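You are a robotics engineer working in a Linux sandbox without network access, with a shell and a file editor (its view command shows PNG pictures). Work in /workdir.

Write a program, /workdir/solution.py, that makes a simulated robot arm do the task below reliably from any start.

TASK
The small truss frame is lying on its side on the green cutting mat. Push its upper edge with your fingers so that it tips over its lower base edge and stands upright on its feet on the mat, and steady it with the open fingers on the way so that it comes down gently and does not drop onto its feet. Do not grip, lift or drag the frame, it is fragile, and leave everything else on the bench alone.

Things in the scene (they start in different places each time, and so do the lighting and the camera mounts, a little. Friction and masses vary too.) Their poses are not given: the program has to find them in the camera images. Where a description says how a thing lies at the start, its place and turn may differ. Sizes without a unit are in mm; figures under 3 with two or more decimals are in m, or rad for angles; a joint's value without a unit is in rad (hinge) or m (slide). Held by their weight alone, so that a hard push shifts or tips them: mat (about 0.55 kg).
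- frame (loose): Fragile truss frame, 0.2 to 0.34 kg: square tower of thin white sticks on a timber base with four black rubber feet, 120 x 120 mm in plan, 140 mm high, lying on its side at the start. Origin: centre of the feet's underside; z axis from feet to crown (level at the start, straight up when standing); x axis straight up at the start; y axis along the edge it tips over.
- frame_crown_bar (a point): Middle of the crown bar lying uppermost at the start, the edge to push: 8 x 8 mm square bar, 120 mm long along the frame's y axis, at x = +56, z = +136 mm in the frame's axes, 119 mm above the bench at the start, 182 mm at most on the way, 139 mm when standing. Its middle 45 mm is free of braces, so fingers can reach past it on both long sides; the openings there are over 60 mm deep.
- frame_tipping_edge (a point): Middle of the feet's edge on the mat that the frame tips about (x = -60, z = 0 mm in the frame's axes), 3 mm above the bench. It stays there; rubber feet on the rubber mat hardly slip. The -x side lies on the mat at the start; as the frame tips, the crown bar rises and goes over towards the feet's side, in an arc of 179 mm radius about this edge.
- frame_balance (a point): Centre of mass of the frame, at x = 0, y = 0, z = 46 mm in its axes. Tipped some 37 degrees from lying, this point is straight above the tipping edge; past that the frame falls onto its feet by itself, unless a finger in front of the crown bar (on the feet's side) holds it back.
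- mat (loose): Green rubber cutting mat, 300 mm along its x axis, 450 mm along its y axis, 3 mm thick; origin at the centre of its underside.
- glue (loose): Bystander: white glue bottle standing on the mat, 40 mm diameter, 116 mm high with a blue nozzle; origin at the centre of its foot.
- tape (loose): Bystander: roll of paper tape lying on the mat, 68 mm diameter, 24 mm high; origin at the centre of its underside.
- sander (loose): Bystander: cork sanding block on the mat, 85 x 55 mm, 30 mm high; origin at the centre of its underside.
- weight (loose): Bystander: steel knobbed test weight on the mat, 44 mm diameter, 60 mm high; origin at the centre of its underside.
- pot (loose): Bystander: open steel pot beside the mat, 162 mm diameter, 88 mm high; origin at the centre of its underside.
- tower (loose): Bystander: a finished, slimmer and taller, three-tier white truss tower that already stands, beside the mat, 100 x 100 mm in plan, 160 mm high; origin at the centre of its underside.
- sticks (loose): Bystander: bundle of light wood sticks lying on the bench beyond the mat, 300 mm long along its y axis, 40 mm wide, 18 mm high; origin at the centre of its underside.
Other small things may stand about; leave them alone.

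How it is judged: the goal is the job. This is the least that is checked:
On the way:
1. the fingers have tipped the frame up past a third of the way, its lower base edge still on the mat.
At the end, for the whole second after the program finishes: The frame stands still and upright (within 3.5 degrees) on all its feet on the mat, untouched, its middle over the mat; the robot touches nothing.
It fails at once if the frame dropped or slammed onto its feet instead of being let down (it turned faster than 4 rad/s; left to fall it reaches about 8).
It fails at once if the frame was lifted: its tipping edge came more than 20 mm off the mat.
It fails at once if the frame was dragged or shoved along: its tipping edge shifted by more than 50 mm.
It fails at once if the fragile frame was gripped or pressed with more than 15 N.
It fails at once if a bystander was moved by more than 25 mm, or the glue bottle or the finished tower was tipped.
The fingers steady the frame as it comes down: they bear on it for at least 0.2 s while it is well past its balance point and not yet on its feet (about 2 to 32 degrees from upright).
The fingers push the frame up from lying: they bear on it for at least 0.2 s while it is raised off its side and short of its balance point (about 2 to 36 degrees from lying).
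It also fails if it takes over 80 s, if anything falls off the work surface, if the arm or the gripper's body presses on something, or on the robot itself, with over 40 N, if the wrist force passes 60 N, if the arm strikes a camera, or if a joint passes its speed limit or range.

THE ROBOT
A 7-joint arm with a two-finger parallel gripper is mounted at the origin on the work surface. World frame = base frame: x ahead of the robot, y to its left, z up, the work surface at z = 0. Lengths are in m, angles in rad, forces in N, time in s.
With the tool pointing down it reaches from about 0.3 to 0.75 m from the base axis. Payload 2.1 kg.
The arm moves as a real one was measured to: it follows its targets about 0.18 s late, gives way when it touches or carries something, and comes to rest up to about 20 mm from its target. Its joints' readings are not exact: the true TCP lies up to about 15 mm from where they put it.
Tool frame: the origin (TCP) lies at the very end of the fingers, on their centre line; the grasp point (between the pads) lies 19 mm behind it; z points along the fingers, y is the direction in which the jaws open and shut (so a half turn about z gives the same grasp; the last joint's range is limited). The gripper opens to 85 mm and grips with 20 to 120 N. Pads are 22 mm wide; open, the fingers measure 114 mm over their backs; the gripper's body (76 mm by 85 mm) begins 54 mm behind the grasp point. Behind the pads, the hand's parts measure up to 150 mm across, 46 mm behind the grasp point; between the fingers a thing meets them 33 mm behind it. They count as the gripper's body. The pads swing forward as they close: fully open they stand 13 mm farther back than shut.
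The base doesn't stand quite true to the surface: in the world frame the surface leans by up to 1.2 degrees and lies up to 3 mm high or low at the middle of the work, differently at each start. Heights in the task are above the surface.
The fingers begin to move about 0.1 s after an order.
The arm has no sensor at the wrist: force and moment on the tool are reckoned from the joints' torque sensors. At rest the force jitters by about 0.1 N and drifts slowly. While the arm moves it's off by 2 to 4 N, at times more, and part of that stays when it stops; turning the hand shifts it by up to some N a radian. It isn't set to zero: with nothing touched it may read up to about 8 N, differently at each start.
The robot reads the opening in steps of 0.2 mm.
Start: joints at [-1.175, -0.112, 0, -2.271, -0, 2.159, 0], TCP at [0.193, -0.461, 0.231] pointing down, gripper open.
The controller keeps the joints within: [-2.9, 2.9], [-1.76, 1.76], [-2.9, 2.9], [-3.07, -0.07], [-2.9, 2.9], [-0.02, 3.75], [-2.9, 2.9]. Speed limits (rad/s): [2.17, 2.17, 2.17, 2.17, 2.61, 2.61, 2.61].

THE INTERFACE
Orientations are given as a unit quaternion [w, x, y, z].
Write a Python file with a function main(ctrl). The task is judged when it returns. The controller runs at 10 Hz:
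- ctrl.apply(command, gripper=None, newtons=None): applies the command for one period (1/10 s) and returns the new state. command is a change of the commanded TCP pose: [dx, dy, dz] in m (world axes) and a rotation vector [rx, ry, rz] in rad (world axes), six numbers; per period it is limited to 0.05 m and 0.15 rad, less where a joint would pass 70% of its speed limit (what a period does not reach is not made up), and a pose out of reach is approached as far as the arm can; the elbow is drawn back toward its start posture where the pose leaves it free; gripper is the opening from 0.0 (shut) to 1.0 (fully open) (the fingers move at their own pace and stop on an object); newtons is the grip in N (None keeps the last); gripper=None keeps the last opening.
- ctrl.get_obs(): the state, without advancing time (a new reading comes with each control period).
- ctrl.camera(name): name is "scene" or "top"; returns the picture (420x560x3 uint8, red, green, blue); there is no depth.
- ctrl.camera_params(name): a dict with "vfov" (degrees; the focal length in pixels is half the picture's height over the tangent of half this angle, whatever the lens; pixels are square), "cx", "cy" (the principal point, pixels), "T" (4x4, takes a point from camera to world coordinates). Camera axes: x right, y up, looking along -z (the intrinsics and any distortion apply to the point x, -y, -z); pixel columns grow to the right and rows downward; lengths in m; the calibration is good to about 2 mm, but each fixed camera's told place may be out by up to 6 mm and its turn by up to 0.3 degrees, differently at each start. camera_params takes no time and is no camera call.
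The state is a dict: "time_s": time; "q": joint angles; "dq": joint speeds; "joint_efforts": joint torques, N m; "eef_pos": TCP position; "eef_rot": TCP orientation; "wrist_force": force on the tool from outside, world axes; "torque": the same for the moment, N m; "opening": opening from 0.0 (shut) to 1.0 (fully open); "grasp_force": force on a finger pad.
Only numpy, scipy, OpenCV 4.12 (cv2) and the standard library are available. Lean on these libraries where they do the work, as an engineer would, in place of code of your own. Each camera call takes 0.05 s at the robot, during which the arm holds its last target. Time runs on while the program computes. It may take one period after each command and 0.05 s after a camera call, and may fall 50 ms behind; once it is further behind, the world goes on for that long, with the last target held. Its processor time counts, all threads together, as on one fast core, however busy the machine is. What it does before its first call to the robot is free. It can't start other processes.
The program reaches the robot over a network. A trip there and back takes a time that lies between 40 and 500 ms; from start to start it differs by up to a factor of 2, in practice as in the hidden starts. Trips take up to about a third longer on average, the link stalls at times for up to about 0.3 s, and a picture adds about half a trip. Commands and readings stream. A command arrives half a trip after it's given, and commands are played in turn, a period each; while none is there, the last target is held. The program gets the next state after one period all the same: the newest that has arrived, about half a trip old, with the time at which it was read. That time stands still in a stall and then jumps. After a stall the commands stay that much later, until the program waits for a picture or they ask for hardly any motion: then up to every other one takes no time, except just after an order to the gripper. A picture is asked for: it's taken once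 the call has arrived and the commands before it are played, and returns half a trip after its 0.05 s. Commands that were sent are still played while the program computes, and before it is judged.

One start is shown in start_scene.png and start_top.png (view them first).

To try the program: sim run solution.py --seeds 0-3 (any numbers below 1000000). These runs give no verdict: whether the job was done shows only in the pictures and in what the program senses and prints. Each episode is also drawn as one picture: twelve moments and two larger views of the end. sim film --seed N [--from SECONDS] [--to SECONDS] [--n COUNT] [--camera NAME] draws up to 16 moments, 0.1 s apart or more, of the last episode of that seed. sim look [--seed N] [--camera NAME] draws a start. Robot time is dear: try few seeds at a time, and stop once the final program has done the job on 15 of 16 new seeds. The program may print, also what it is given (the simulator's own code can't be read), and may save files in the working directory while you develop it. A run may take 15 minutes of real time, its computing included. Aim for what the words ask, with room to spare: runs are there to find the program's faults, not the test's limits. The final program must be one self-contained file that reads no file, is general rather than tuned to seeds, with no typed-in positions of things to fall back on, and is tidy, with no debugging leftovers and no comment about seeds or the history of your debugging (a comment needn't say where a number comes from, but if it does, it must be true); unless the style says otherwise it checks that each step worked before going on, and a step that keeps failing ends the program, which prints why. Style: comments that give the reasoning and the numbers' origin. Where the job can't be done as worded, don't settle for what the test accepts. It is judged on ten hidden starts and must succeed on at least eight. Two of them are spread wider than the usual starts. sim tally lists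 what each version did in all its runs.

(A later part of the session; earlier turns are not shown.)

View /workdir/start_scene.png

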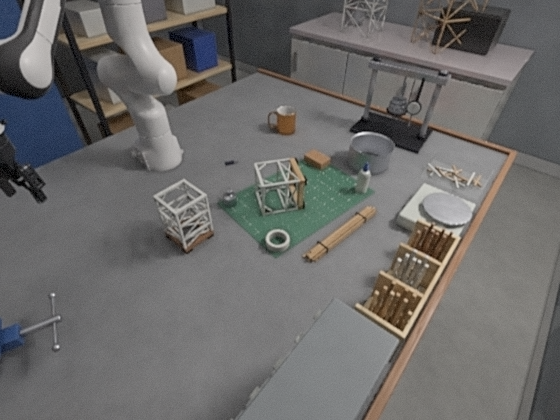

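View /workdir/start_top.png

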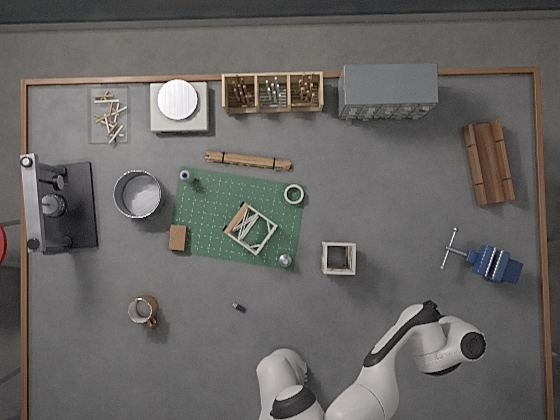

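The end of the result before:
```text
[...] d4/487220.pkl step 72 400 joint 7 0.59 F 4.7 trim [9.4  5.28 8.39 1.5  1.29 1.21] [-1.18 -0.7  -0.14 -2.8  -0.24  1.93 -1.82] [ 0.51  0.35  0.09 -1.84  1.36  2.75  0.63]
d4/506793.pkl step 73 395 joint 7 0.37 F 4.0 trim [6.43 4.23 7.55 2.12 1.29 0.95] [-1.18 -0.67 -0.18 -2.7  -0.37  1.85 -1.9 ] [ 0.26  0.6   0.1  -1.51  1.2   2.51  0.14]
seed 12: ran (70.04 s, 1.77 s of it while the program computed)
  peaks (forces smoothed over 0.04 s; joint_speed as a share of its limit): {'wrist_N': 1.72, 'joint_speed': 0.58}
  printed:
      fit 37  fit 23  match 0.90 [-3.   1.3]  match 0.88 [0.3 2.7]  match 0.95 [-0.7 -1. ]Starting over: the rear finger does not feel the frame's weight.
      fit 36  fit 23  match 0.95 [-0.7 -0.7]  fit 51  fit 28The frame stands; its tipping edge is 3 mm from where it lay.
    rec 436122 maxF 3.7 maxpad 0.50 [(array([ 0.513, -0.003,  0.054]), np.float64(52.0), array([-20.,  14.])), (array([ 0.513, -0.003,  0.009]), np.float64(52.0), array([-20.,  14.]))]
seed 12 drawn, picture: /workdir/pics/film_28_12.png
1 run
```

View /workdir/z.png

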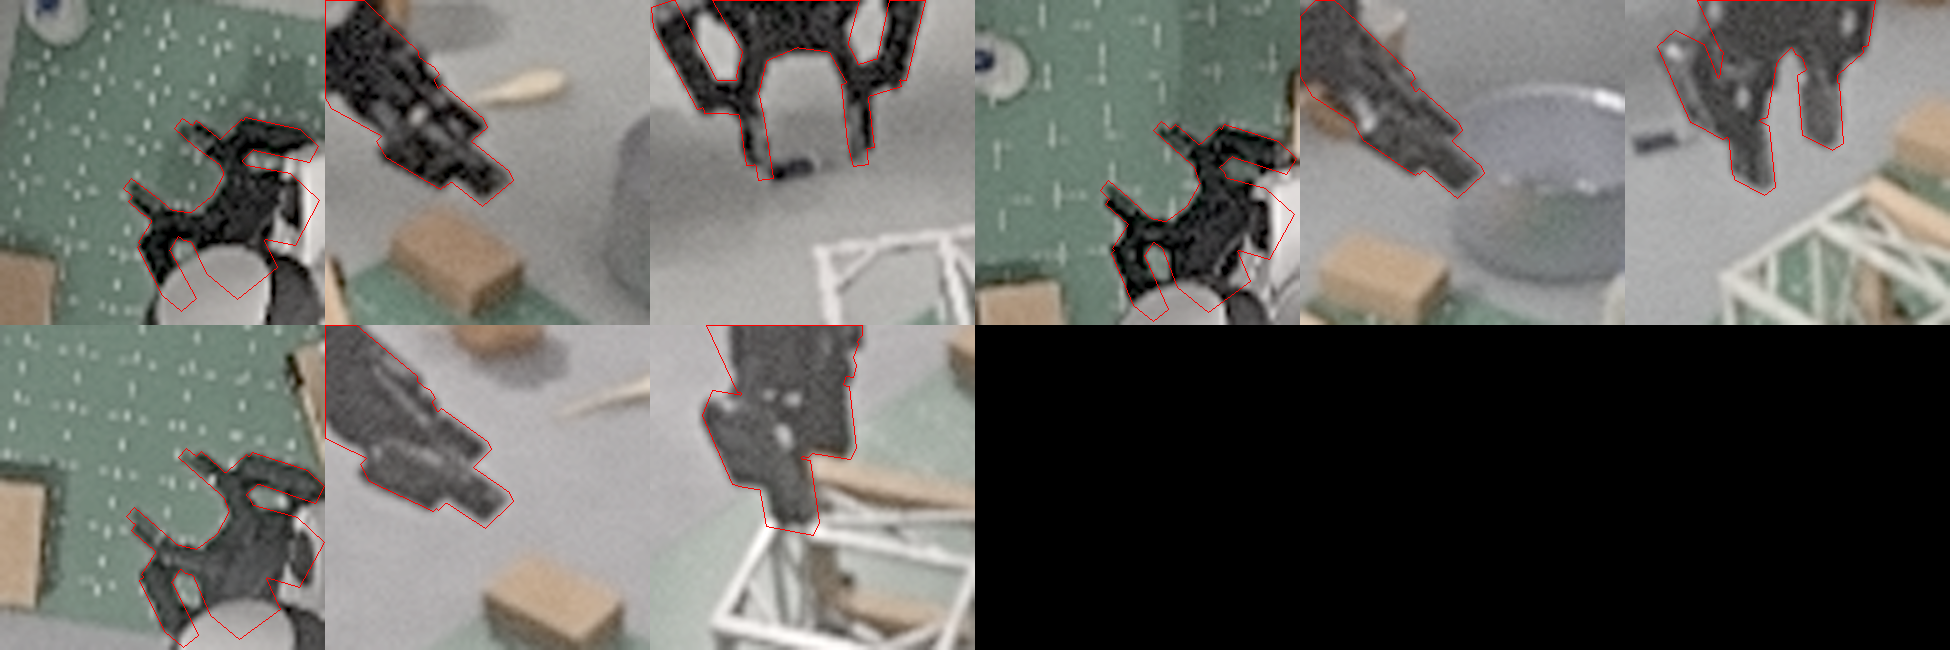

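```bash
cd /workdir; cat solution.py; awk 'length>100' solution.py
```

```text
"""Stand the lying truss frame on its feet without gripping it.

The open fingers straddle the uppermost crown bar and travel along the arc that
the bar describes about the tipping edge. Up to the balance point the rear finger
pushes; past it the bar leans on the front finger, which lets the frame down.

Camera mounts and joint readings are each out by more than the 11 mm of room
beside a pad, so the frame and the fingertips are measured with the same cameras:
the cameras' errors then cancel in the difference.

Terms: `yaw` is the heading from crown to feet of the lying frame, which is the
way to push; `tilt` is 0 lying and pi/2 standing; the "seen" world is the one the
cameras report and the "read" world the one the joints report. Units: m, rad, s, N.
"""
import itertools
from collections import deque

import cv2
import numpy as np
from scipy.ndimage import map_coordinates
from scipy.optimize import least_squares, minimize
from scipy.spatial.transform import Rotation, Slerp

UP = np.array([0.0, 0.0, 1.0])
PERIOD = 0.1
STROKE = 0.085                          # the jaws' full opening
MAT_TOP = 0.003
BALANCE, STANDING = np.radians(37), np.pi / 2

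# In the frame's axes, from the task.
BAR = np.array([0.056, 0.0, 0.136])
EDGE = np.array([-0.060, 0.0, 0.0])

# The bar rides this far behind the fingertips: about half way to the linkage,
# which it would meet at 52 mm.
DEPTH, MIN_DEPTH = 0.025, 0.015
# Wide to get on and off the 8 mm bar (17 mm of room a side). Narrow over the
# balance point, where the frame crosses the play by itself: 15 mm or so on a
# 179 mm radius is 5 degrees, which leaves it under 1 rad/s.
WIDE_GAP, NARROW_GAP = 0.042, 0.026
# An upright pad could wedge the bar against the tipping edge: the line between
# them is 40 degrees off level when lying and 50 when standing, about the friction
# angle of rubber. Leaning the hand towards that line makes the pad slide instead.
LEAN_LYING, LEAN_STANDING = np.radians(-20), np.radians(14)
WRIST_REACH = 0.77                      # about the stated reach with the tool upright
TRAVEL_HEIGHT = 0.29                    # well over the 160 mm tower
MAX_RAY_MISS = 4.5                      # pixels; a little over the mounts' stated errors
LAST_RETRY = 30.0                       # backing off and a new try take up to 50 of the 80 s
# Tipping takes about 1 N and the moving arm misreads by 2 to 4 N, at times more,
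# so a lasting change of this size is a collision; the frame bears 15 N.
FORCE_LIMIT = 8.5
# The pad reading is 0 in the air and 0.1 to 0.4 N with the frame's weight on one
# pad. Well above that, the bar is being wedged or the frame shoved.
PAD_TOUCH, PAD_WEDGED, PAD_LIMIT = 0.02, 1.5, 5.0


class StepFailed(Exception):
    """A step's check did not pass; the message says why."""


# ------------------------------------------------------------------ geometry

def heading(yaw):
    return np.array([np.cos(yaw), np.sin(yaw), 0.0])


def place(points, edge, yaw, tilt=0.0):
    """World positions of points in the frame's axes, given its tipping edge."""
    x = UP * np.cos(tilt) + heading(yaw) * np.sin(tilt)
    z = UP * np.sin(tilt) - heading(yaw) * np.cos(tilt)
    return edge + (points - EDGE) @ np.array([x, np.cross(z, x), z])


def hand_rotation(yaw, lean=0.0):
    """Fingers down, jaws opening along `yaw`, the wrist leant that way by `lean`."""
    z = -UP * np.cos(lean) - heading(yaw) * np.sin(lean)
    y = UP * np.sin(lean) - heading(yaw) * np.cos(lean)
    if np.sin(yaw) < 0:                 # the half turn that keeps joint 7 mid-range
        y = -y
    return Rotation.from_matrix(np.column_stack([np.cross(y, z), y, z]))


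def tool_rotation(obs):
    return Rotation.from_quat(np.roll(obs["eef_rot"], -1))


def within(point, radius):
    """The point, drawn in towards the base axis if it is farther out than `radius`."""
    return np.r_[point[:2] * min(1.0, radius / np.hypot(*point[:2])), point[2]]


def dotted(*segments):
    """Points every 5 mm along segments given in mm, returned in m."""
    return np.vstack([np.linspace(a, b, int(np.linalg.norm(np.subtract(b, a)) / 5) + 1)
                      for a, b in segments]) / 1000


# What faces upward, and so shows bright, as (white points, timber points). Outer
# sizes are the task's; ring, braces and timber were measured in the pictures.
SIDE_MODEL = (
    dotted(((58, -56, 136), (58, 56, 136)), ((58, -52, 59), (58, 52, 59)),
           *[segment for s in (-1, 1) for segment in (
               ((58, 56 * s, 24), (58, 56 * s, 136)),
               ((58, 28 * s, 132), (58, 52 * s, 108)),
               ((58, -48 * s, 24), (58, 48 * s, 55)))]),
    dotted(*[((60, -55, z), (60, 55, z)) for z in (9, 15)]))
CROWN_MODEL = (
    dotted(*[segment for s in (-56, 56) for segment in (
        ((s, -56, 138), (s, 56, 138)), ((-56, s, 138), (56, s, 138)))]),
    dotted(*[segment for s in (-52, 52) for segment in (
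        ((s, -52, 19), (s, 52, 19)), ((-52, s, 19), (52, s, 19)))]))


def link_pair(start, end, half_thickness, half_width):
    """Corners (m, tool axes) of a straight link in the jaws' plane, and of its mirror image."""
    along = np.subtract(end, start) / np.linalg.norm(np.subtract(end, start))
    normal = half_thickness * np.array([-along[1], along[0]])
    outline = [np.add(point, k * normal) for point in (start, end) for k in (-1, 1)]
    return np.array([[(x, side * y, z) for x in (-half_width, half_width) for y, z in outline]
                     for side in (-1, 1)]) / 1000


# The hand at WIDE_GAP as (corners, darkness), with (y, z) in mm. The pads' width is
# the task's; the linkage's sizes were fitted to pictures from both cameras.
HAND_MODEL = (
    (link_pair((25, -2), (25, -39), 4, 11), 0.6),       # pads, grey where lit
    (link_pair((30, -9), (29, -44), 3.5, 6.5), 1.0),    # their carriers
    (link_pair((25, -45), (49, -50), 4, 9), 1.0),       # shoulders
    (link_pair((28, -49), (10, -99), 3, 15), 1.0),      # inner links
    (link_pair((47, -51), (60, -99), 6, 10), 1.0),      # outer links
    (link_pair((8, -78), (24, -128), 16, 16), 1.0))     # palm
# The space around the fingers that is compared; farther back the wrist may hide the hand.
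HAND_REGION = np.array([*itertools.product((-24, 24), (-45, 45), (8, -30)),
                        *itertools.product((-28, 28), (-68, 68), (-45, -70))]) / 1000


# -------------------------------------------------------------------- vision

class Camera:
    """A fixed pinhole camera; `empty` is its first picture, without the hand."""

    def __init__(self, ctrl, name):
        self.ctrl, self.name = ctrl, name
        self.empty = self.picture()
        params = ctrl.camera_params(name)
        pose = np.asarray(params["T"])
        self.focal = self.empty.shape[0] / 2 / np.tan(np.radians(params["vfov"]) / 2)
        self.centre = np.array([params["cx"], params["cy"]])
        self.axes, self.origin = pose[:3, :3] * [1, -1, -1], pose[:3, 3]

    def picture(self):
        return self.ctrl.camera(self.name).astype(np.float32)

    def project(self, points):
        local = (points - self.origin) @ self.axes
        return self.centre + self.focal * local[..., :2] / local[..., 2:]

    def on_plane(self, pixels, height):
        rays = np.c_[(pixels - self.centre) / self.focal, np.ones(len(pixels))] @ self.axes.T
        return self.origin + rays * (height - self.origin[2]) / rays[:, 2:]


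def blur(image, sigma):
    return cv2.GaussianBlur(image, (0, 0), sigma)


def triangulate(cameras, pixels, guess):
    """The point that best meets the cameras' rays, and its worst miss in pixels."""
    fit = least_squares(lambda point: np.concatenate(
        [cam.project(point) - px for cam, px in zip(cameras, pixels)]), guess)
    return fit.x, np.abs(fit.fun).max()


class FrameView:
    """A picture filtered for thin white and timber-coloured bars."""

    def __init__(self, camera, image, sigma=0.8):
        self.camera = camera
        white, timber = image.min(axis=2), image[..., 0] - image[..., 2]
        self.ridges = (blur(white, sigma) - blur(white, 3 * sigma),
                       0.5 * (blur(timber, sigma) - blur(timber, 3 * sigma + 1)))

    def score(self, model, edge, yaw, tilt=0.0, shift=0.0):
        """Mean ridge contrast under the model; broadcasts over `edge` or `shift`."""
        total = 0.0
        for ridge, points in zip(self.ridges, model):
            px = self.camera.project(place(points, edge, yaw, tilt)) + shift
            total += map_coordinates(ridge, [px[..., 1], px[..., 0]], order=1).mean(axis=-1)
        return total

    def align(self, model, edge, yaw, tilt):
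        """Fit the model near a pose: (pixel of its middle, yaw, score)."""
        middle = model[0].mean(axis=0)
        pivot = place(middle, edge, yaw, tilt)
        shifts = np.mgrid[-10:10.1:0.5, -10:10.1:0.5].reshape(2, -1).T
        start = np.r_[shifts[self.score(model, edge, yaw, tilt, shifts[:, None]).argmax()], 0]

        def cost(p):
            turned = yaw + np.radians(p[2])
            return -self.score(model, pivot - place(middle, 0, turned, tilt), turned, tilt, p[:2])

        fit = minimize(cost, start, method="Nelder-Mead", options={
            "initial_simplex": np.vstack([start, start + np.diag([0.7, 0.7, 2.0])]),
            "xatol": 0.03, "fatol": 0.01})
        return self.camera.project(pivot) + fit.x[:2], yaw + np.radians(fit.x[2]), -fit.fun


def find_mat(top):
    """Outline of the green mat on the bench, as a convex polygon."""
    red, green, blue = cv2.split(blur(top.empty, 1))
    mask = ((green - np.maximum(red, blue)) / (green + 10) > 0.08).astype(np.uint8)
    mask = cv2.morphologyEx(mask, cv2.MORPH_OPEN, np.ones((3, 3)))
    mask = cv2.morphologyEx(mask, cv2.MORPH_CLOSE, np.ones((7, 7)))
    contours, _ = cv2.findContours(mask, cv2.RETR_EXTERNAL, cv2.CHAIN_APPROX_SIMPLE)
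    if contours:
        outline = top.on_plane(max(contours, key=cv2.contourArea)[:, 0], MAT_TOP)
        hull = cv2.convexHull(outline[:, :2].astype(np.float32))
        if cv2.contourArea(hull) > 0.5 * 0.300 * 0.450:
            return hull
    raise StepFailed("the green mat is not in the top picture")


def fit_frame(cameras, images, model, edge, yaw, tilt, min_score):
    """Refine a rough pose of the frame in both pictures: (seen edge, yaw)."""
    pixels, yaws, scores = zip(*[FrameView(cam, image).align(model, edge, yaw, tilt)
                                 for cam, image in zip(cameras, images)])
    middle = model[0].mean(axis=0)
    point, miss = triangulate(cameras, pixels, place(middle, edge, yaw, tilt))
    if min(scores) < min_score or miss > MAX_RAY_MISS or np.ptp(yaws) > np.radians(6):
        raise StepFailed(f"the two pictures do not show the frame {'standing' if tilt else 'lying'}")
    return point - place(middle, 0, np.mean(yaws), tilt), np.mean(yaws)


def find_lying_frame(cameras, mat):
    """Search the whole mat, every way round, for the lying frame: (seen edge, yaw)."""
    images = [cam.picture() for cam in cameras]
    low, high = mat[:, 0].min(axis=0), mat[:, 0].max(axis=0)
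    spots = np.array([(x, y, MAT_TOP) for x in np.arange(low[0], high[0], 0.006)
                      for y in np.arange(low[1], high[1], 0.006)
                      if cv2.pointPolygonTest(mat, (x, y), True) > 0.02])
    yaws = np.radians(np.arange(0, 360, 5))
    view = FrameView(cameras[0], images[0], sigma=1.3)
    sparse = [points[::3] for points in SIDE_MODEL]
    scores = np.array([view.score(sparse, spots[:, None], yaw) for yaw in yaws])
    i, j = np.unravel_index(scores.argmax(), scores.shape)
    # A lying frame scores 14 even in shadow, and up to 45 in full light.
    return fit_frame(cameras, images, SIDE_MODEL, spots[j], yaws[i], 0.0, min_score=8)


def find_fingertips(camera, obs, offset):
    """Pixel of the true TCP, searched for around the read TCP plus `offset`.

    The black hand's outline is matched to how much darker the picture is than
    the one without the hand, which takes the background's pattern out.
    """
    zoom, half, search = 3, 40, 12      # the search covers 30 mm or more each way
    tcp, rotation = obs["eef_pos"] + offset, tool_rotation(obs)
    centre = np.round(camera.project(tcp + rotation.apply(HAND_REGION.mean(axis=0))))
    size = 2 * (half + search) + 1
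    now, before = [cv2.getRectSubPix(image.mean(axis=2), (size, size), tuple(centre)) + 5
                   for image in (camera.picture(), camera.empty)]
    ratio = now / before                # scaled next, so that plain background is 1
    ratio = np.clip(ratio / np.percentile(ratio, 70), 0, 1).astype(np.float32)
    ratio = cv2.resize(ratio, None, fx=zoom, fy=zoom, interpolation=cv2.INTER_CUBIC)

    def draw(parts):
        canvas = np.zeros(((2 * half + 1) * zoom,) * 2, np.float32)
        for solids, value in parts:
            for corners in solids:
                px = camera.project(tcp + rotation.apply(corners)) - centre + half
                fixed = np.round(((px + 0.5) * zoom - 0.5) * 16).astype(np.int32)
                cv2.fillConvexPoly(canvas, cv2.convexHull(fixed), value, shift=4)
        return canvas

    match = cv2.matchTemplate(ratio, 1 - blur(draw(HAND_MODEL), 0.6 * zoom),
                              cv2.TM_CCOEFF_NORMED, mask=draw([([HAND_REGION], 1.0)]))
    _, quality, _, corner = cv2.minMaxLoc(np.nan_to_num(match, posinf=0, neginf=0))
    if quality < 0.6:                   # clear views give 0.8 and more
        raise StepFailed(f"the fingers are not clear in the {camera.name} picture")
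    return camera.project(tcp) + np.array(corner) / zoom - search


# -------------------------------------------------------------------- motion

class Arm:
    """Streams TCP poses (read world) and trims out the arm's sag and friction."""

    # Per period. Link and arm delay a correction by 0.4 to 0.9 s; an integrator
    # with a time constant of 1.1 s stays calm with that.
    GAIN = 0.09

    def __init__(self, ctrl):
        self.ctrl, self.obs = ctrl, ctrl.get_obs()
        self.position, self.rotation = np.array(self.obs["eef_pos"]), tool_rotation(self.obs)
        self.sent = self.position, self.rotation
        self.trim = np.zeros(6)
        self.recent = deque(maxlen=10)
        self.gap = WIDE_GAP
        self.forces = deque([self.obs["wrist_force"]], maxlen=3)

    def step(self, position, rotation, trim=True):
        self.position, self.rotation = position, rotation
        self.recent.append((position, rotation))
        target = position + self.trim[:3], Rotation.from_rotvec(self.trim[3:]) * rotation
        command = np.r_[target[0] - self.sent[0], (target[1] * self.sent[1].inv()).as_rotvec()]
        self.sent, last_time = target, self.obs["time_s"]
        self.obs = self.ctrl.apply(command, gripper=self.gap / STROKE)
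        if trim and self.obs["time_s"] > last_time:
            # Compare with the nearest pose of the last second, so that being late
            # along the path, by however much, does not count as being off it.
            at = self.obs["eef_pos"]
            near, turn = min(self.recent, key=lambda pose: np.linalg.norm(pose[0] - at))
            error = np.r_[near - at, (turn * tool_rotation(self.obs).inv()).as_rotvec()]
            limit = np.repeat([0.025, 0.15], 3)
            self.trim = np.clip(self.trim + self.GAIN * error, -limit, limit)
        self.forces.append(self.obs["wrist_force"])

    def force(self):
        return np.mean(self.forces, axis=0)

    def move(self, position, rotation, speed, guard=None):
        """Straight, eased move at a mean speed; only slow moves are trimmed."""
        start, turn = self.position, Slerp([0, 1], Rotation.concatenate([self.rotation, rotation]))
        angle = (rotation * self.rotation.inv()).magnitude()
        seconds = max(np.linalg.norm(position - start) / speed, angle / 0.6, 0.5)
        for s in ease(seconds):
            self.step(start + s * (position - start), turn(s), trim=speed < 0.05)
            if guard:
                guard()

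    def wait(self, seconds):
        for _ in range(round(seconds / PERIOD)):
            self.step(self.position, self.rotation, trim=False)

    def go(self, position, rotation, speed):
        """Move through free space and come to rest there."""
        for _ in range(3):
            self.move(position, rotation, speed)
            self.wait(1.2)
            at, turn = np.array(self.obs["eef_pos"]), tool_rotation(self.obs)
            if np.linalg.norm(at - position) < 0.020 and (turn * rotation.inv()).magnitude() < 0.08:
                return
            # More than the arm's stated 20 mm: the controller dropped motion at a
            # joint's speed limit. Count the commands afresh from where the arm is.
            self.position, self.rotation = self.sent = at, turn
            self.trim = np.zeros(6)
        raise StepFailed("the arm does not reach a viewing pose")

    def settle(self):
        """Trim until the TCP has read within 2 mm for three periods."""
        close = 0
        for _ in range(35):
            self.step(self.position, self.rotation)
            error = np.linalg.norm(self.obs["eef_pos"] - self.position)
            close = close + 1 if error < 0.002 else 0
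            if close == 3:
                return
        if error > 0.005:
            raise StepFailed(f"the arm stays {error * 1000:.0f} mm from its target")

    def rise(self):
        self.move(self.position + 0.045 * UP, self.rotation, 0.09)


def ease(seconds):
    """Progress from 0 to 1, one value a period, starting and ending at rest."""
    count = int(np.ceil(seconds / PERIOD))
    return (1 - np.cos(np.pi * np.arange(1, count + 1) / count)) / 2


class Tipper:
    """Moves the hand so that the crown bar stays midway between the pads."""

    def __init__(self, arm, edge, yaw):
        self.arm, self.edge, self.yaw = arm, edge, yaw      # edge in the read world
        self.leans = self.reachable(0.0, LEAN_LYING), self.reachable(STANDING, LEAN_STANDING)
        self.tilt, self.depth, self.rest_force = 0.0, DEPTH, None

    def reachable(self, tilt, lean):
        """As much of `lean` as keeps the wrist, 0.25 m up the tool, within reach."""
        bar = place(BAR, self.edge, self.yaw, tilt)
        for part in np.linspace(lean, 0, 11):
            wrist = bar + 0.25 * np.sin(part) * heading(self.yaw)
            if np.hypot(*wrist[:2]) < WRIST_REACH:
                break
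        return part

    def pose(self, depth):
        rotation = hand_rotation(self.yaw, np.interp(self.tilt, [0, STANDING], self.leans))
        return place(BAR, self.edge, self.yaw, self.tilt) + rotation.apply([0, 0, depth]), rotation

    def guard(self):
        force = np.linalg.norm(self.arm.force() - self.rest_force)
        if force > FORCE_LIMIT or self.arm.obs["grasp_force"] > PAD_LIMIT:
            raise StepFailed(f"the fingers met too much force at {np.degrees(self.tilt):.0f} degrees")

    def sweep(self, stop, seconds):
        """Follow the arc to tilt `stop`, yielding the pad reading every period."""
        start = self.tilt
        for s in np.r_[ease(seconds), np.ones(6)]:          # and let the arm catch up
            self.tilt = start + s * (stop - start)
            # The gap changes gradually: opening at the gripper's own pace would drop the frame.
            self.arm.gap = np.interp(np.degrees(self.tilt), [3, 22, 78, 90],
                                     [WIDE_GAP, NARROW_GAP, NARROW_GAP, WIDE_GAP])
            self.arm.step(*self.pose(self.depth))
            pad = self.arm.obs["grasp_force"]
            if pad > PAD_WEDGED:        # drawing the fingers outward undoes a wedge
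                self.depth = max(self.depth - 0.001, MIN_DEPTH)
            yield pad

    def straddle(self):
        """Bring a finger down on either side of the bar, touching nothing."""
        self.arm.move(*self.pose(-0.020), 0.045)
        self.arm.settle()
        self.rest_force = self.arm.force()
        self.arm.move(*self.pose(DEPTH), 0.018, self.guard)

    def tip(self):
        """Push the frame up and let it down; returns whether a finger bore it down."""
        pushing, steadying = [], []
        for pad in self.sweep(STANDING, 16.0):
            self.guard()
            degrees = np.degrees(self.tilt)
            if 14 < degrees < 29:
                pushing.append(pad > PAD_TOUCH)
            elif degrees >= 29 and np.mean(pushing) < 0.5:
                # Still short of the balance point, so the frame can be laid back.
                raise StepFailed("the rear finger does not feel the frame's weight")
            elif 58 < degrees < 82:
                steadying.append(pad > PAD_TOUCH)
        return np.mean(steadying) > 0.5

    def leave(self):
        """Set the frame down on the side it leans to, if need be, and draw the fingers off."""
        rest = STANDING if self.tilt > BALANCE else 0.0
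        if abs(rest - self.tilt) > 1e-3:
            for _ in self.sweep(rest, 1.0 + 6.0 * abs(rest - self.tilt)):
                pass
        self.arm.move(*self.pose(-0.030), 0.03)


# --------------------------------------------------------------------- steps

def retry(action):
    """Try a measurement up to three times; `action` gets the number of the try."""
    for attempt in range(2):
        try:
            return action(attempt)
        except StepFailed as reason:
            print(f"Looking again: {reason}.")
    return action(2)


def measure_hand_offset(arm, cameras, edge, yaw):
    """Seen minus read position of the TCP, from both cameras."""
    # From above the wrist hides upright fingers, so they are pitched by about 45 degrees,
    # pointing ahead and to the left. Straight ahead would make joints 5 and 7 parallel,
    # and to the right swings the elbow far out. The free mat where the frame is to
    # stand gives a plain background.
    jaws = np.radians(140)
    spot = within(np.r_[(edge + 0.090 * heading(yaw))[:2], 0.22], 0.64)

    def pitched(degrees):
        return Rotation.from_rotvec(-np.radians(degrees) * heading(jaws)) * hand_rotation(jaws)

    def look(attempt):
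        # Each try has another pose, in case glare or a dark background spoilt the last.
        arm.go(spot + attempt * np.array([0, -0.04, 0.01]), pitched((45, 56, 38)[attempt]), 0.1)
        tcp = arm.obs["eef_pos"]
        seen, miss = triangulate(cameras, [find_fingertips(cam, arm.obs, 0) for cam in cameras], tcp)
        if miss > MAX_RAY_MISS:
            raise StepFailed("the two pictures do not agree on the fingers")
        return seen - tcp

    arm.rise()
    arm.move(np.r_[spot[:2], TRAVEL_HEIGHT], pitched(45), 0.2)
    return retry(look)


def refine_hand_offset(arm, scene, edge, yaw, offset):
    """Correct the offset, across the scene camera's ray, with the hand over the bar.

    The joints' error changes by up to about 12 mm between the two poses. The pads
    met the bar closest to where expected with about 0.7 of that change applied.
    """
    def look(attempt):
        hover = place(BAR, edge, yaw) - offset + (0.11 + 0.03 * attempt) * UP
        arm.go(within(hover, 0.68), hand_rotation(yaw, 0.15 * attempt), 0.1)
        expected = arm.obs["eef_pos"] + offset
        slip = find_fingertips(scene, arm.obs, offset) - scene.project(expected)
        distance = (expected - scene.origin) @ scene.axes[:, 2]
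        change = scene.axes[:, :2] @ slip * distance / scene.focal
        if np.linalg.norm(change) > 0.020:
            raise StepFailed("the fingers are not where the first look put them")
        return offset + 0.7 * change

    return retry(look)


def clear_view(arm, edge, yaw):
    """Draw the hand up and in towards the base, where it hides the frame from neither camera."""
    arm.rise()
    arm.go(within(np.r_[edge[:2], TRAVEL_HEIGHT], 0.34), hand_rotation(yaw), 0.15)


def stand_frame(arm, cameras, mat):
    """Tip the frame onto its feet: (seen edge, yaw, whether it was felt coming down)."""
    edge, yaw = retry(lambda _: find_lying_frame(cameras, mat))
    rough = measure_hand_offset(arm, cameras, edge, yaw)
    while True:
        tipper = Tipper(arm, edge - refine_hand_offset(arm, cameras[1], edge, yaw, rough), yaw)
        try:
            tipper.straddle()
            return edge, yaw, tipper.tip()
        except StepFailed as reason:
            if tipper.tilt > BALANCE or arm.obs["time_s"] > LAST_RETRY:
                raise
            print(f"Starting over: {reason}.")
        finally:
            tipper.leave()
            clear_view(arm, edge, yaw)
        edge, yaw = retry(lambda _: find_lying_frame(cameras, mat))


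def confirm_standing(cameras, mat, edge, yaw):
    """Check that the crown is where a standing frame's is; returns how far the edge moved."""
    def look(_):
        images = [cam.picture() for cam in cameras]
        # A standing frame scores 20 and more, a scene with it still lying under 10.
        new_edge, new_yaw = fit_frame(cameras, images, CROWN_MODEL, edge, yaw, STANDING, min_score=12)
        middle = place(np.zeros(3), new_edge, new_yaw, STANDING)
        if abs(new_edge[2] - edge[2]) > 0.012 or cv2.pointPolygonTest(mat, tuple(middle[:2]), False) < 0:
            raise StepFailed("the frame is not seen standing on the mat")
        return np.linalg.norm((new_edge - edge)[:2])

    return retry(look)


def main(ctrl):
    cameras = [Camera(ctrl, "top"), Camera(ctrl, "scene")]
    arm = Arm(ctrl)
    try:
        mat = find_mat(cameras[0])
        edge, yaw, steadied = stand_frame(arm, cameras, mat)
        shift = confirm_standing(cameras, mat, edge, yaw)
        if not steadied:
            raise StepFailed("the frame stands, but was not felt on the front finger on its way down")
        print(f"The frame stands; its tipping edge is {shift * 1000:.0f} mm from where it lay.")
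    except StepFailed as reason:
        print(f"Stopped: {reason}.")
        raise StepFailed(f"the two pictures do not show the frame {'standing' if tilt else 'lying'}")
            raise StepFailed(f"the fingers met too much force at {np.degrees(self.tilt):.0f} degrees")
        seen, miss = triangulate(cameras, [find_fingertips(cam, arm.obs, 0) for cam in cameras], tcp)
        new_edge, new_yaw = fit_frame(cameras, images, CROWN_MODEL, edge, yaw, STANDING, min_score=12)
        if abs(new_edge[2] - edge[2]) > 0.012 or cv2.pointPolygonTest(mat, tuple(middle[:2]), False) < 0:
            raise StepFailed("the frame stands, but was not felt on the front finger on its way down")
```

```bash
cd /workdir; python3 - <<'E'
s=open('solution.py').read()
def rep(a,b):
    global s
    assert s.count(a)==1,(a,s.count(a)); s=s.replace(a,b)
rep("are each out by more than","can each be out by more than")
rep('''        raise StepFailed(f"the two pictures do not show the frame {'standing' if tilt else 'lying'}")''','''        raise StepFailed(f"the pictures do not show the frame {'standing' if tilt else 'lying'}")''')
rep("the fingers met too much force at","too much force at a tilt of")
rep('''        seen, miss = triangulate(cameras, [find_fingertips(cam, arm.obs, 0) for cam in cameras], tcp)''','''        pixels = [find_fingertips(cam, arm.obs, 0) for cam in cameras]
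        seen, miss = triangulate(cameras, pixels, tcp)''')
rep('''CROWN_MODEL, edge, yaw, STANDING, min_score=12)''','''CROWN_MODEL, edge, yaw, STANDING,
                                      min_score=12)''')
rep('''        if abs(new_edge[2] - edge[2]) > 0.012 or cv2.pointPolygonTest(mat, tuple(middle[:2]), False) < 0:''','''        on_mat = cv2.pointPolygonTest(mat, tuple(middle[:2]), False) > 0
        if abs(new_edge[2] - edge[2]) > 0.012 or not on_mat:''')
rep("the frame stands, but was not felt on the front finger on its way down","the frame stands, but the front finger did not feel it come down")
rep("np.mgrid[-10:10.1:0.5, -10:10.1:0.5]","np.mgrid[-12:12.1:0.5, -12:12.1:0.5]")
rep('''        self.arm.move(*self.pose(-0.020), 0.045)''','''        self.arm.move(*self.pose(-0.020), 0.045)            # tips just clear of the bar''')
rep('''        pushing, steadying = [], []
''','''        # 16 s keeps the bar under 30 mm/s, so that the trim can follow and the frame
        # lands at a crawl. Touch is sampled on either side of the balance point,
        # clear of where the frame crosses the play.
        pushing, steadying = [], []
''')
open('solution.py','w').write(s)
E
mkdir -p looks; for s in $(seq 200 223); do f=$(sim look --seed $s --camera top | sed 's/picture: //'); cp $f looks/$s.png; done
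cat > a9.py <<'E'
import pickle,glob,solution as S
from solution import *
P=pickle.load(open(glob.glob('d4/*')[0],'rb'))['P']; t=[]
class C:
    def camera(s,n): return s.im
    def camera_params(s,n): return P[n]
S.fit_frame=lambda cams,ims,m,e,y,t,min_score:(e,y,FrameView(cams[0],ims[0]).align(m,e,y,t))
for f in sorted(glob.glob('looks/*.png')):
    c=C(); im=cv2.imread(f); c.im=cv2.resize(im,(560,420),interpolation=cv2.INTER_AREA)[...,::-1]; cam=Camera(c,'top'); mat=find_mat(cam)
    e,y,(px,yy,sc)=find_lying_frame([cam],mat); print(f,im.shape,'area %.2f'%(cv2.contourArea(mat)/.135),e.round(2),round(np.degrees(yy)),round(sc))
    u,v=px.astype(int)-[70,50]; vis=cv2.resize(np.ascontiguousarray(c.im[v:v+100,u:u+160]),None,fx=2,fy=2)
    for p in cam.project(place(SIDE_MODEL[0][::2],e,y)): cv2.circle(vis,tuple(((p-[u,v]+.5)*2).astype(int)),0,(255,0,0),-1)
    t.append(vis)
cv2.imwrite('z.png',np.vstack([np.hstack(t[i:i+6]) for i in range(0,24,6)])[...,::-1])
E
python3 a9.py
```

View /workdir/z.png

```text
looks/200.png (420, 560, 3) area 0.87 [0.51 0.14 0.  ] 75 38
looks/201.png (420, 560, 3) area 0.92 [ 0.6  -0.08  0.  ] 96 30
looks/202.png (420, 560, 3) area 0.94 [ 0.45 -0.01  0.  ] 122 45
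looks/203.png (420, 560, 3) area 0.95 [0.52 0.07 0.  ] 82 35
looks/204.png (420, 560, 3) area 0.93 [0.49 0.15 0.  ] 67 41
looks/205.png (420, 560, 3) area 0.93 [ 0.5 -0.1  0. ] 52 37
looks/206.png (420, 560, 3) area 0.91 [ 0.64 -0.05  0.  ] 118 35
looks/207.png (420, 560, 3) area 0.90 [0.56 0.03 0.  ] 76 42
looks/208.png (420, 560, 3) area 0.94 [ 0.55 -0.02  0.  ] 126 38
looks/209.png (420, 560, 3) area 0.93 [0.54 0.1  0.  ] 98 35
looks/210.png (420, 560, 3) area 0.95 [0.48 0.14 0.  ] 92 32
looks/211.png (420, 560, 3) area 0.92 [ 0.6  -0.06  0.  ] 97 30
looks/212.png (420, 560, 3) area 0.87 [ 0.54 -0.03  0.  ] 109 37
looks/213.png (420, 560, 3) area 0.90 [0.54 0.11 0.  ] 54 38
looks/214.png (420, 560, 3) area 0.92 [ 0.58 -0.14  0.  ] 61 31
looks/215.png (420, 560, 3) area 0.93 [ 0.56 -0.06  0.  ] 105 35
looks/216.png (420, 560, 3) area 0.95 [ 0.56 -0.06  0.  ] 90 40
looks/217.png (420, 560, 3) area 0.97 [0.58 0.06 0.  ] 113 38
looks/218.png (420, 560, 3) area 0.91 [ 0.55 -0.03  0.  ] 64 42
looks/219.png (420, 560, 3) area 0.93 [ 0.53 -0.07  0.  ] 78 33
looks/220.png (420, 560, 3) area 0.85 [ 0.61 -0.14  0.  ] 140 30
looks/221.png (420, 560, 3) area 0.93 [ 0.43 -0.05  0.  ] 70 34
looks/222.png (420, 560, 3) area 0.92 [ 0.62 -0.1   0.  ] 102 33
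looks/223.png (420, 560, 3) area 0.90 [ 0.49 -0.14  0.  ] 99 34
```

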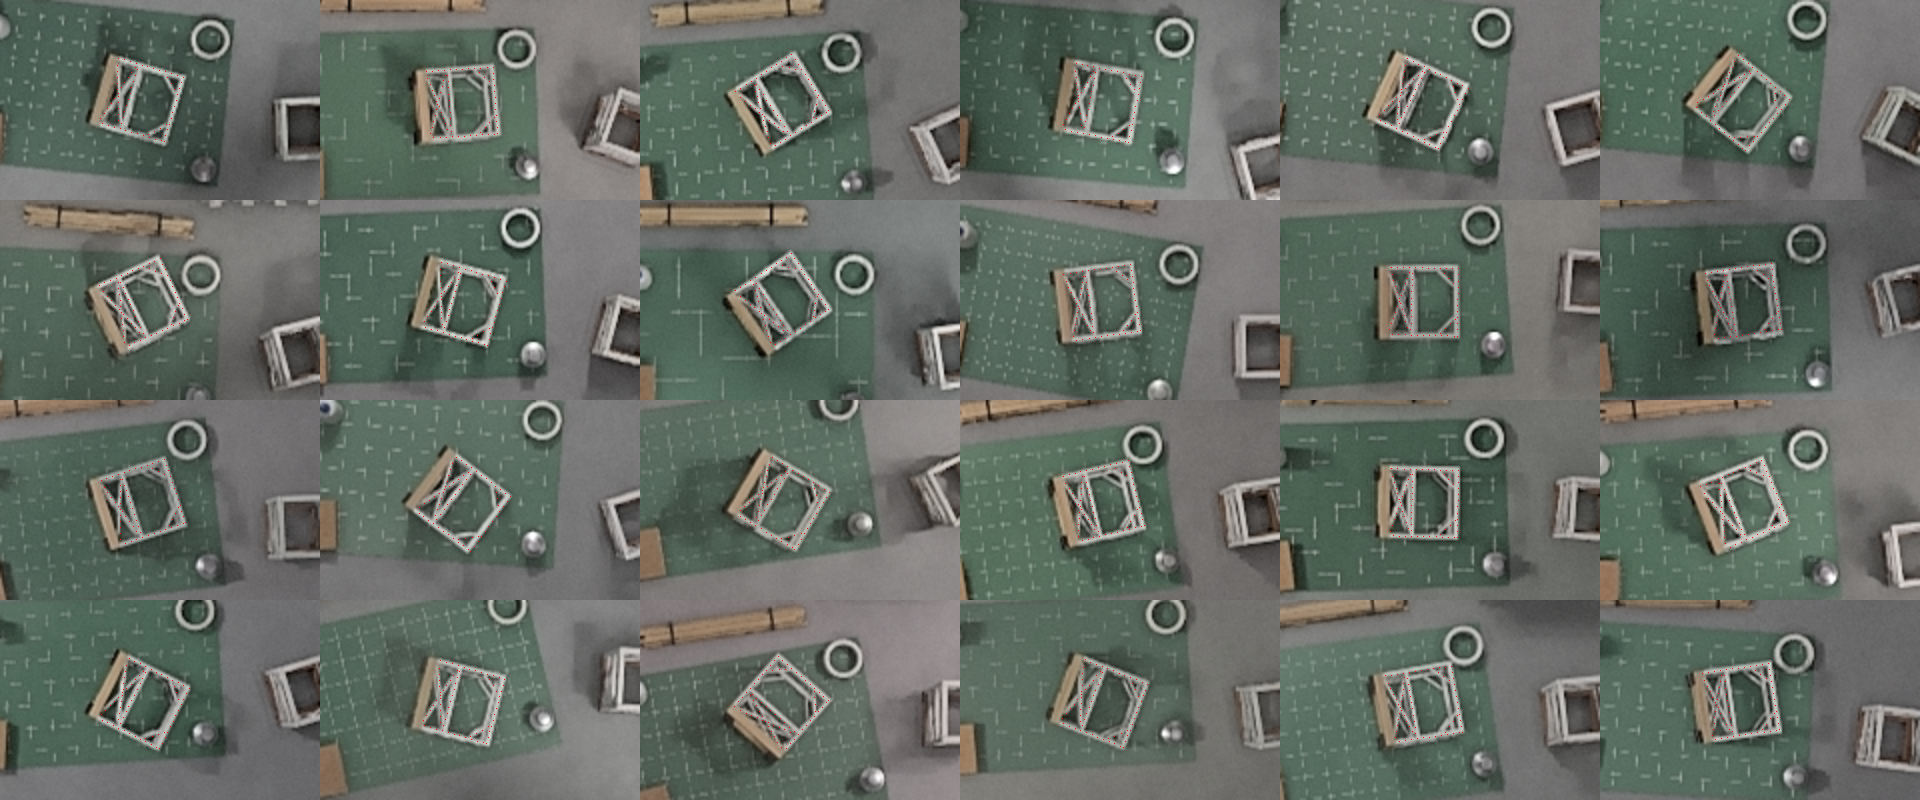

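```bash
cd /workdir; sim run solution.py --seeds 220,206,221,204
```

```text
seed 220: ran (43.12 s, 0.97 s of it while the program computed)
  peaks (forces smoothed over 0.04 s; joint_speed as a share of its limit): {'wrist_N': 2.82, 'joint_speed': 0.34}
  printed:
    The frame stands; its tipping edge is 2 mm from where it lay.
seed 206: ran (45.27 s, 0.83 s of it while the program computed)
  peaks (forces smoothed over 0.04 s; joint_speed as a share of its limit): {'wrist_N': 1.99, 'joint_speed': 0.36}
  printed:
    The frame stands; its tipping edge is 2 mm from where it lay.
seed 221: ran (42.79 s, 0.88 s of it while the program computed)
  peaks (forces smoothed over 0.04 s; joint_speed as a share of its limit): {'wrist_N': 1.71, 'joint_speed': 0.5}
  printed:
    The frame stands; its tipping edge is 3 mm from where it lay.
seed 204: ran (45.7 s, 0.95 s of it while the program computed)
  peaks (forces smoothed over 0.04 s; joint_speed as a share of its limit): {'wrist_N': 2.79, 'joint_speed': 0.7}
  printed:
    The frame stands; its tipping edge is 2 mm from where it lay.
seed 204 drawn, picture: /workdir/pics/film_32_204.png
seed 206 drawn, picture: /workdir/pics/film_32_206.png
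seed 220 drawn, picture: /workdir/pics/film_32_220.png
seed 221 drawn, picture: /workdir/pics/film_32_221.png
4 run
```

View /workdir/pics/film_32_220.png

```bash
cd /workdir; sim film --seed 204 --from 25.5 --to 33 --n 16 --camera scene
```

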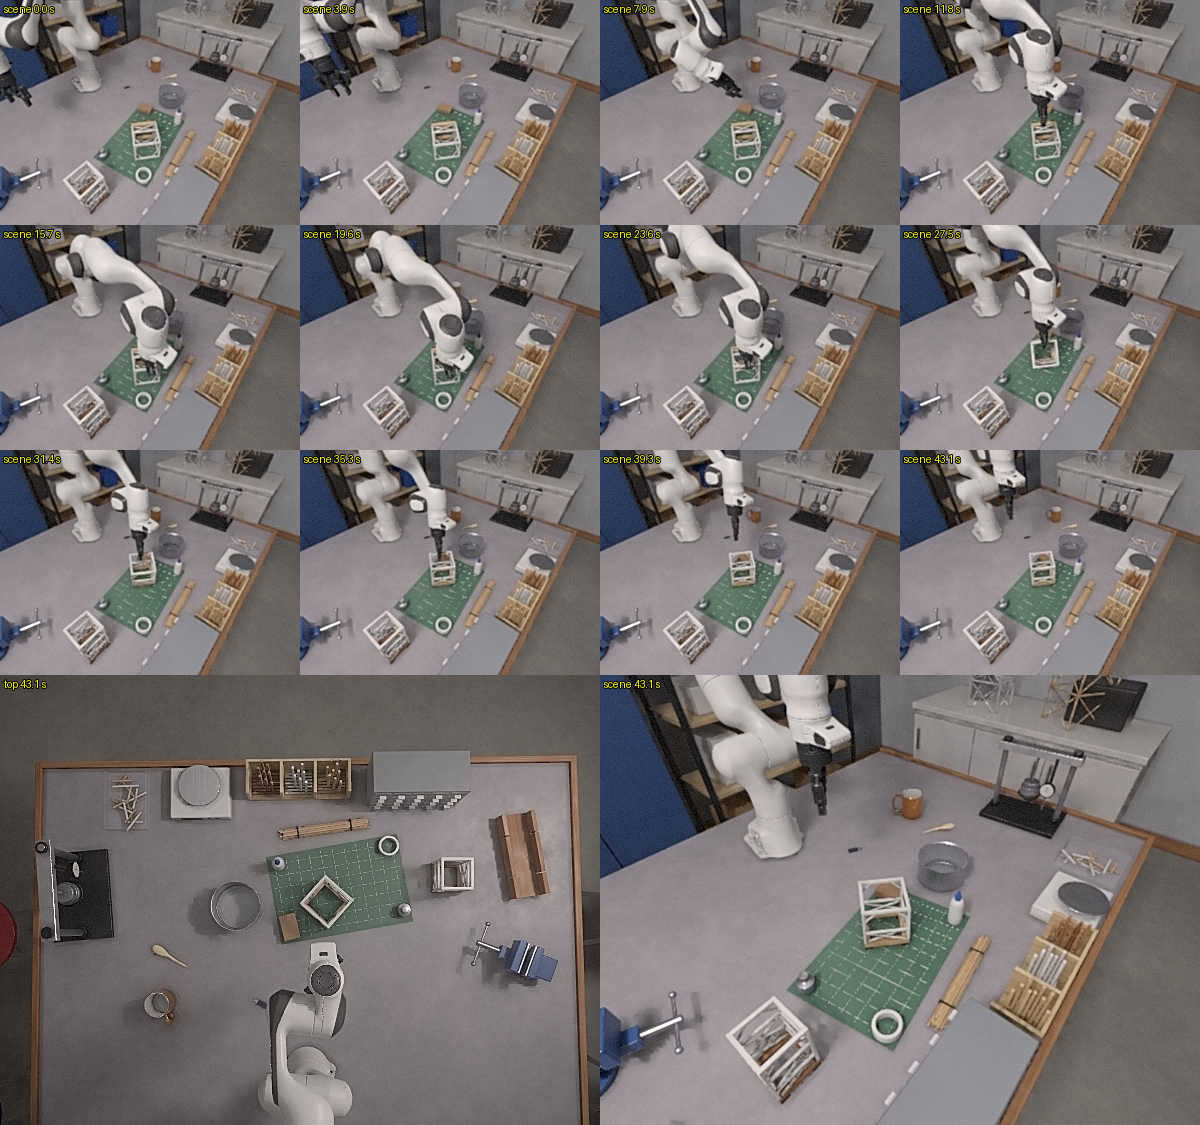

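```text
picture: /workdir/pics/part_2_204.png
```

View /workdir/pics/part_2_204.png

```bash
cd /workdir; sim run solution.py --seeds 300-305
```

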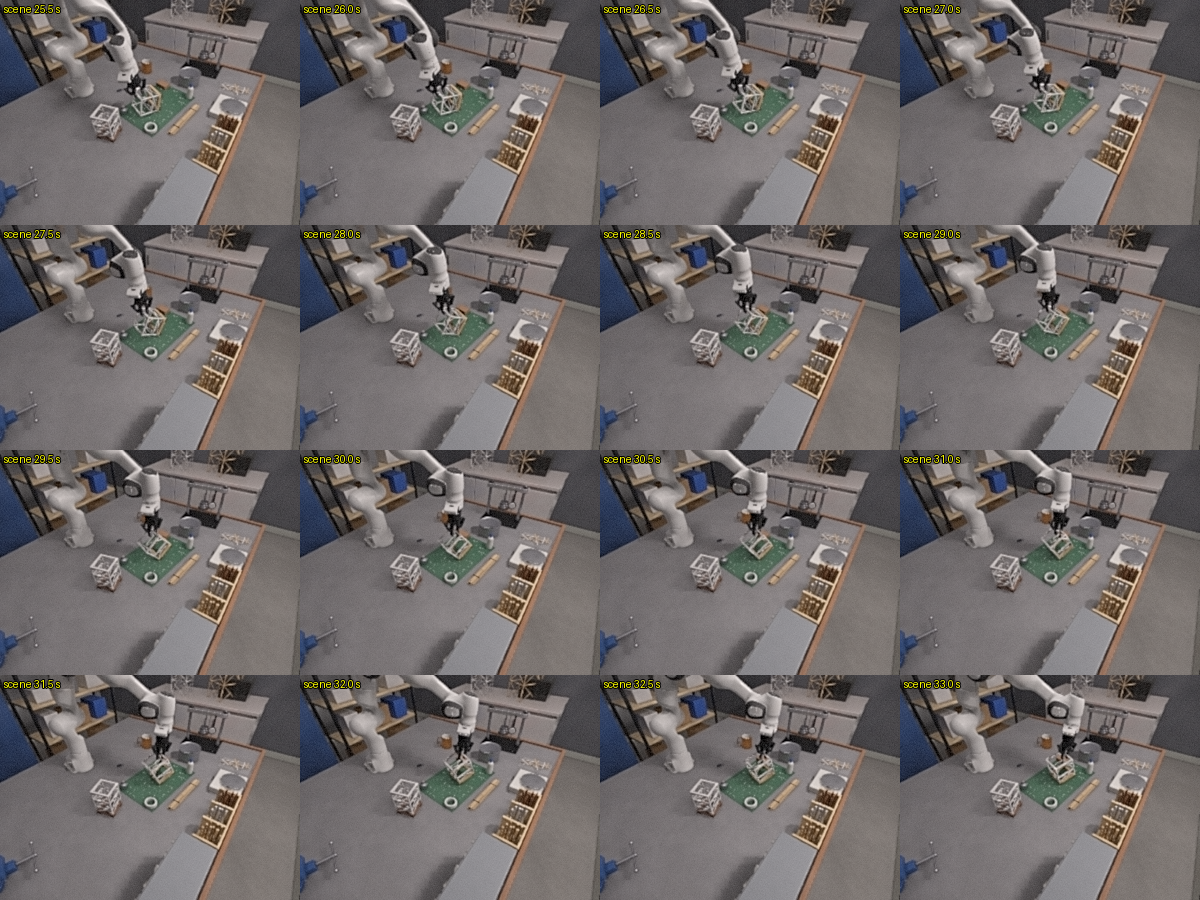

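```text
seed 300: ran (45.48 s, 0.8 s of it while the program computed)
  peaks (forces smoothed over 0.04 s; joint_speed as a share of its limit): {'wrist_N': 1.14, 'joint_speed': 0.4}
  printed:
    The frame stands; its tipping edge is 2 mm from where it lay.
seed 301: ran (42.35 s, 1.29 s of it while the program computed)
  peaks (forces smoothed over 0.04 s; joint_speed as a share of its limit): {'wrist_N': 1.72, 'joint_speed': 0.49}
  printed:
    The frame stands; its tipping edge is 1 mm from where it lay.
seed 302: ran (44.37 s, 0.66 s of it while the program computed)
  peaks (forces smoothed over 0.04 s; joint_speed as a share of its limit): {'wrist_N': 1.48, 'joint_speed': 0.38}
  printed:
    The frame stands; its tipping edge is 1 mm from where it lay.
seed 303: ran (44.09 s, 0.88 s of it while the program computed)
  peaks (forces smoothed over 0.04 s; joint_speed as a share of its limit): {'wrist_N': 1.45, 'joint_speed': 0.32}
  printed:
    The frame stands; its tipping edge is 2 mm from where it lay.
seed 304: ran (44.25 s, 0.9 s of it while the program computed)
  peaks (forces smoothed over 0.04 s; joint_speed as a share of its limit): {'wrist_N': 2.72, 'joint_speed': 0.64}
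  printed:
    The frame stands; its tipping edge is 3 mm from where it lay.
seed 305: ran (42.46 s, 0.96 s of it while the program computed)
  peaks (forces smoothed over 0.04 s; joint_speed as a share of its limit): {'wrist_N': 1.96, 'joint_speed': 0.47}
  printed:
    The frame stands; its tipping edge is 1 mm from where it lay.
seed 300 drawn, picture: /workdir/pics/film_38_300.png
seed 301 drawn, picture: /workdir/pics/film_38_301.png
seed 302 drawn, picture: /workdir/pics/film_38_302.png
seed 303 drawn, picture: /workdir/pics/film_38_303.png
seed 304 drawn, picture: /workdir/pics/film_38_304.png
seed 305 drawn, picture: /workdir/pics/film_38_305.png
6 run
```

```bash
cd /workdir; sim run solution.py --seeds 306-311 | grep -v drawn; sim tally; python3 - <<'E'
import cv2,glob,numpy as np
t=[]
for s in [220,206,221,204]+list(range(300,312)):
    im=cv2.imread(sorted(glob.glob('pics/film_*_%d.png'%s))[-1])
    a=cv2.resize(im[:225,:300],(600,450),interpolation=cv2.INTER_CUBIC)[100:400,130:490]; b=im[675:,600:][100:400,130:490]
    t.append(cv2.resize(np.hstack([a,b]),None,fx=.68,fy=.68,interpolation=cv2.INTER_AREA))
cv2.imwrite('z.png',np.vstack([np.hstack(t[i:i+4]) for i in range(0,16,4)]))
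E
```

View /workdir/z.png

```text
seed 306: ran (44.64 s, 1.37 s of it while the program computed)
  peaks (forces smoothed over 0.04 s; joint_speed as a share of its limit): {'wrist_N': 1.88, 'joint_speed': 0.53}
  printed:
    The frame stands; its tipping edge is 2 mm from where it lay.
seed 307: ran (45.13 s, 0.88 s of it while the program computed)
  peaks (forces smoothed over 0.04 s; joint_speed as a share of its limit): {'wrist_N': 1.91, 'joint_speed': 0.37}
  printed:
    The frame stands; its tipping edge is 1 mm from where it lay.
seed 308: ran (44.28 s, 1.0 s of it while the program computed)
  peaks (forces smoothed over 0.04 s; joint_speed as a share of its limit): {'wrist_N': 1.55, 'joint_speed': 0.34}
  printed:
    The frame stands; its tipping edge is 2 mm from where it lay.
seed 309: ran (42.42 s, 0.99 s of it while the program computed)
  peaks (forces smoothed over 0.04 s; joint_speed as a share of its limit): {'wrist_N': 2.14, 'joint_speed': 0.56}
  printed:
    The frame stands; its tipping edge is 1 mm from where it lay.
seed 310: ran (44.5 s, 0.78 s of it while the program computed)
  peaks (forces smoothed over 0.04 s; joint_speed as a share of its limit): {'wrist_N': 1.41, 'joint_speed': 0.45}
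  printed:
    The frame stands; its tipping edge is 3 mm from where it lay.
seed 311: ran (43.43 s, 0.97 s of it while the program computed)
  peaks (forces smoothed over 0.04 s; joint_speed as a share of its limit): {'wrist_N': 2.21, 'joint_speed': 0.58}
  printed:
    The frame stands; its tipping edge is 2 mm from where it lay.
6 run
version 1, grab.py: 10 runs, on seeds 0-9; peak wrist force 0 N, highest fall 0 mm
version 2, exp1.py: 3 runs, on seeds 0-2; peak wrist force 1 N, highest fall 0 mm
version 3, dev.py: 2 runs, on seeds 0-1; peak wrist force 2 N, highest fall 0 mm
version 4, dev.py: 6 runs, on seeds 2-7; peak wrist force 2 N, highest fall 0 mm
version 5, dev.py: 3 runs, on seeds 2,8-9; peak wrist force 3 N, highest fall 0 mm
version 6, dev.py: 3 runs, on seeds 8,10-11; peak wrist force 2 N, highest fall 0 mm
version 7, fault.py: 1 runs, on seeds 12; peak wrist force 2 N, highest fall 0 mm
version 8, solution.py as it stands: 16 runs, on seeds 204,206,220-221,300-311; peak wrist force 3 N, highest fall 0 mm
```

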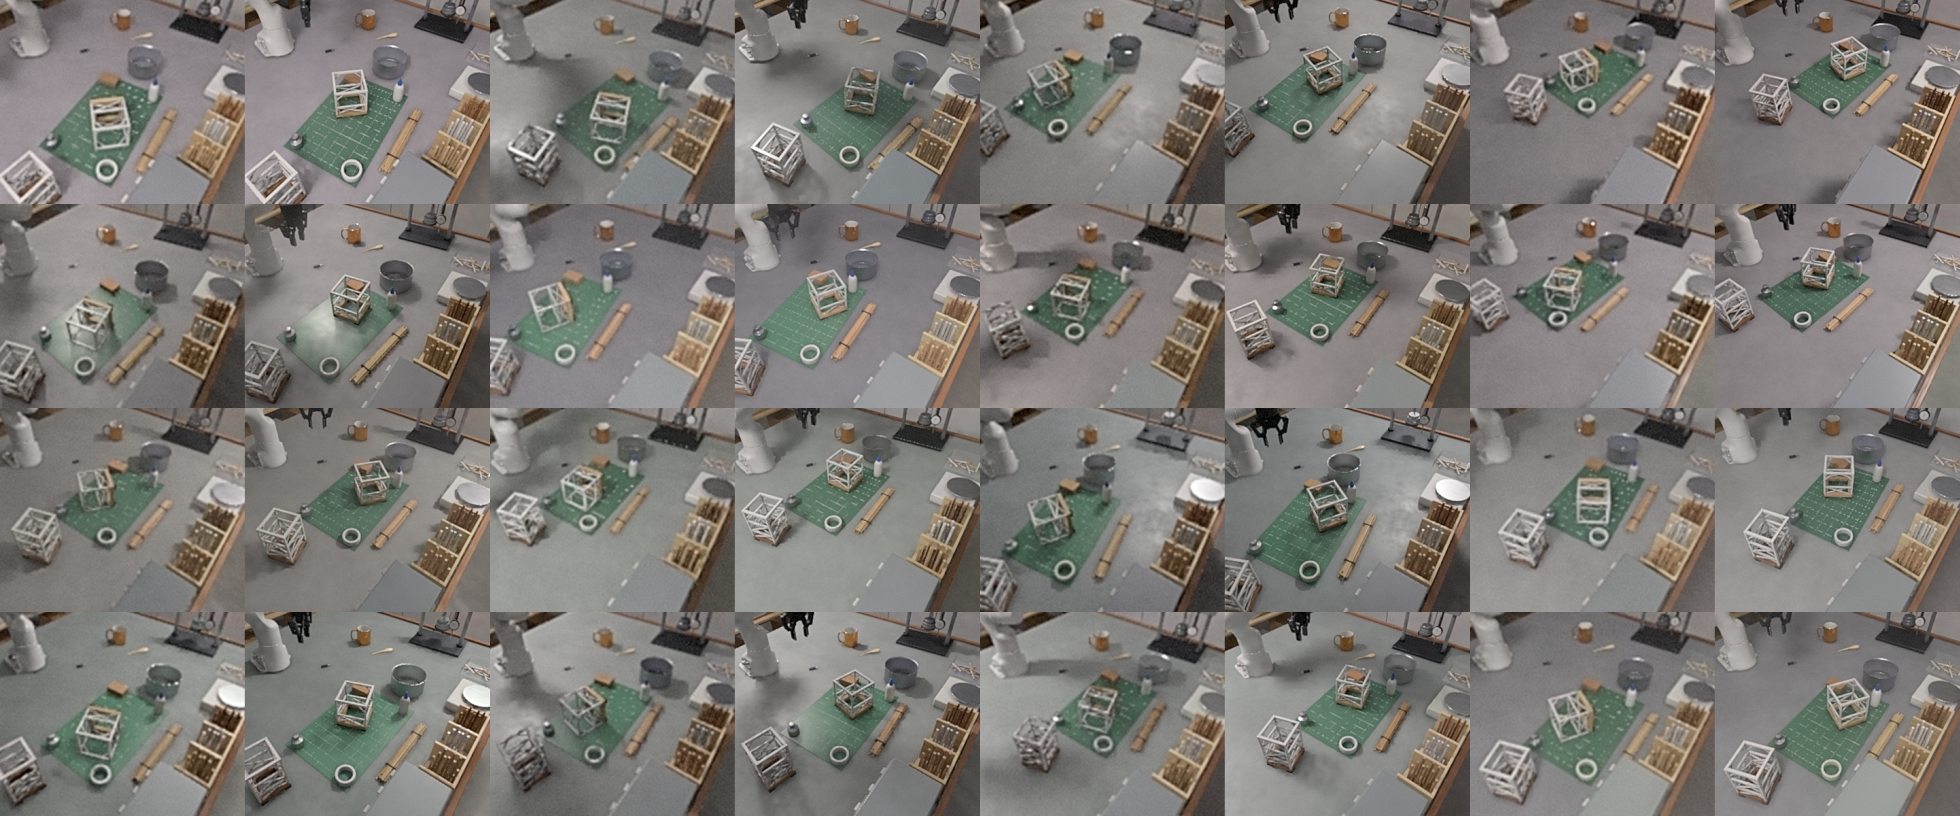

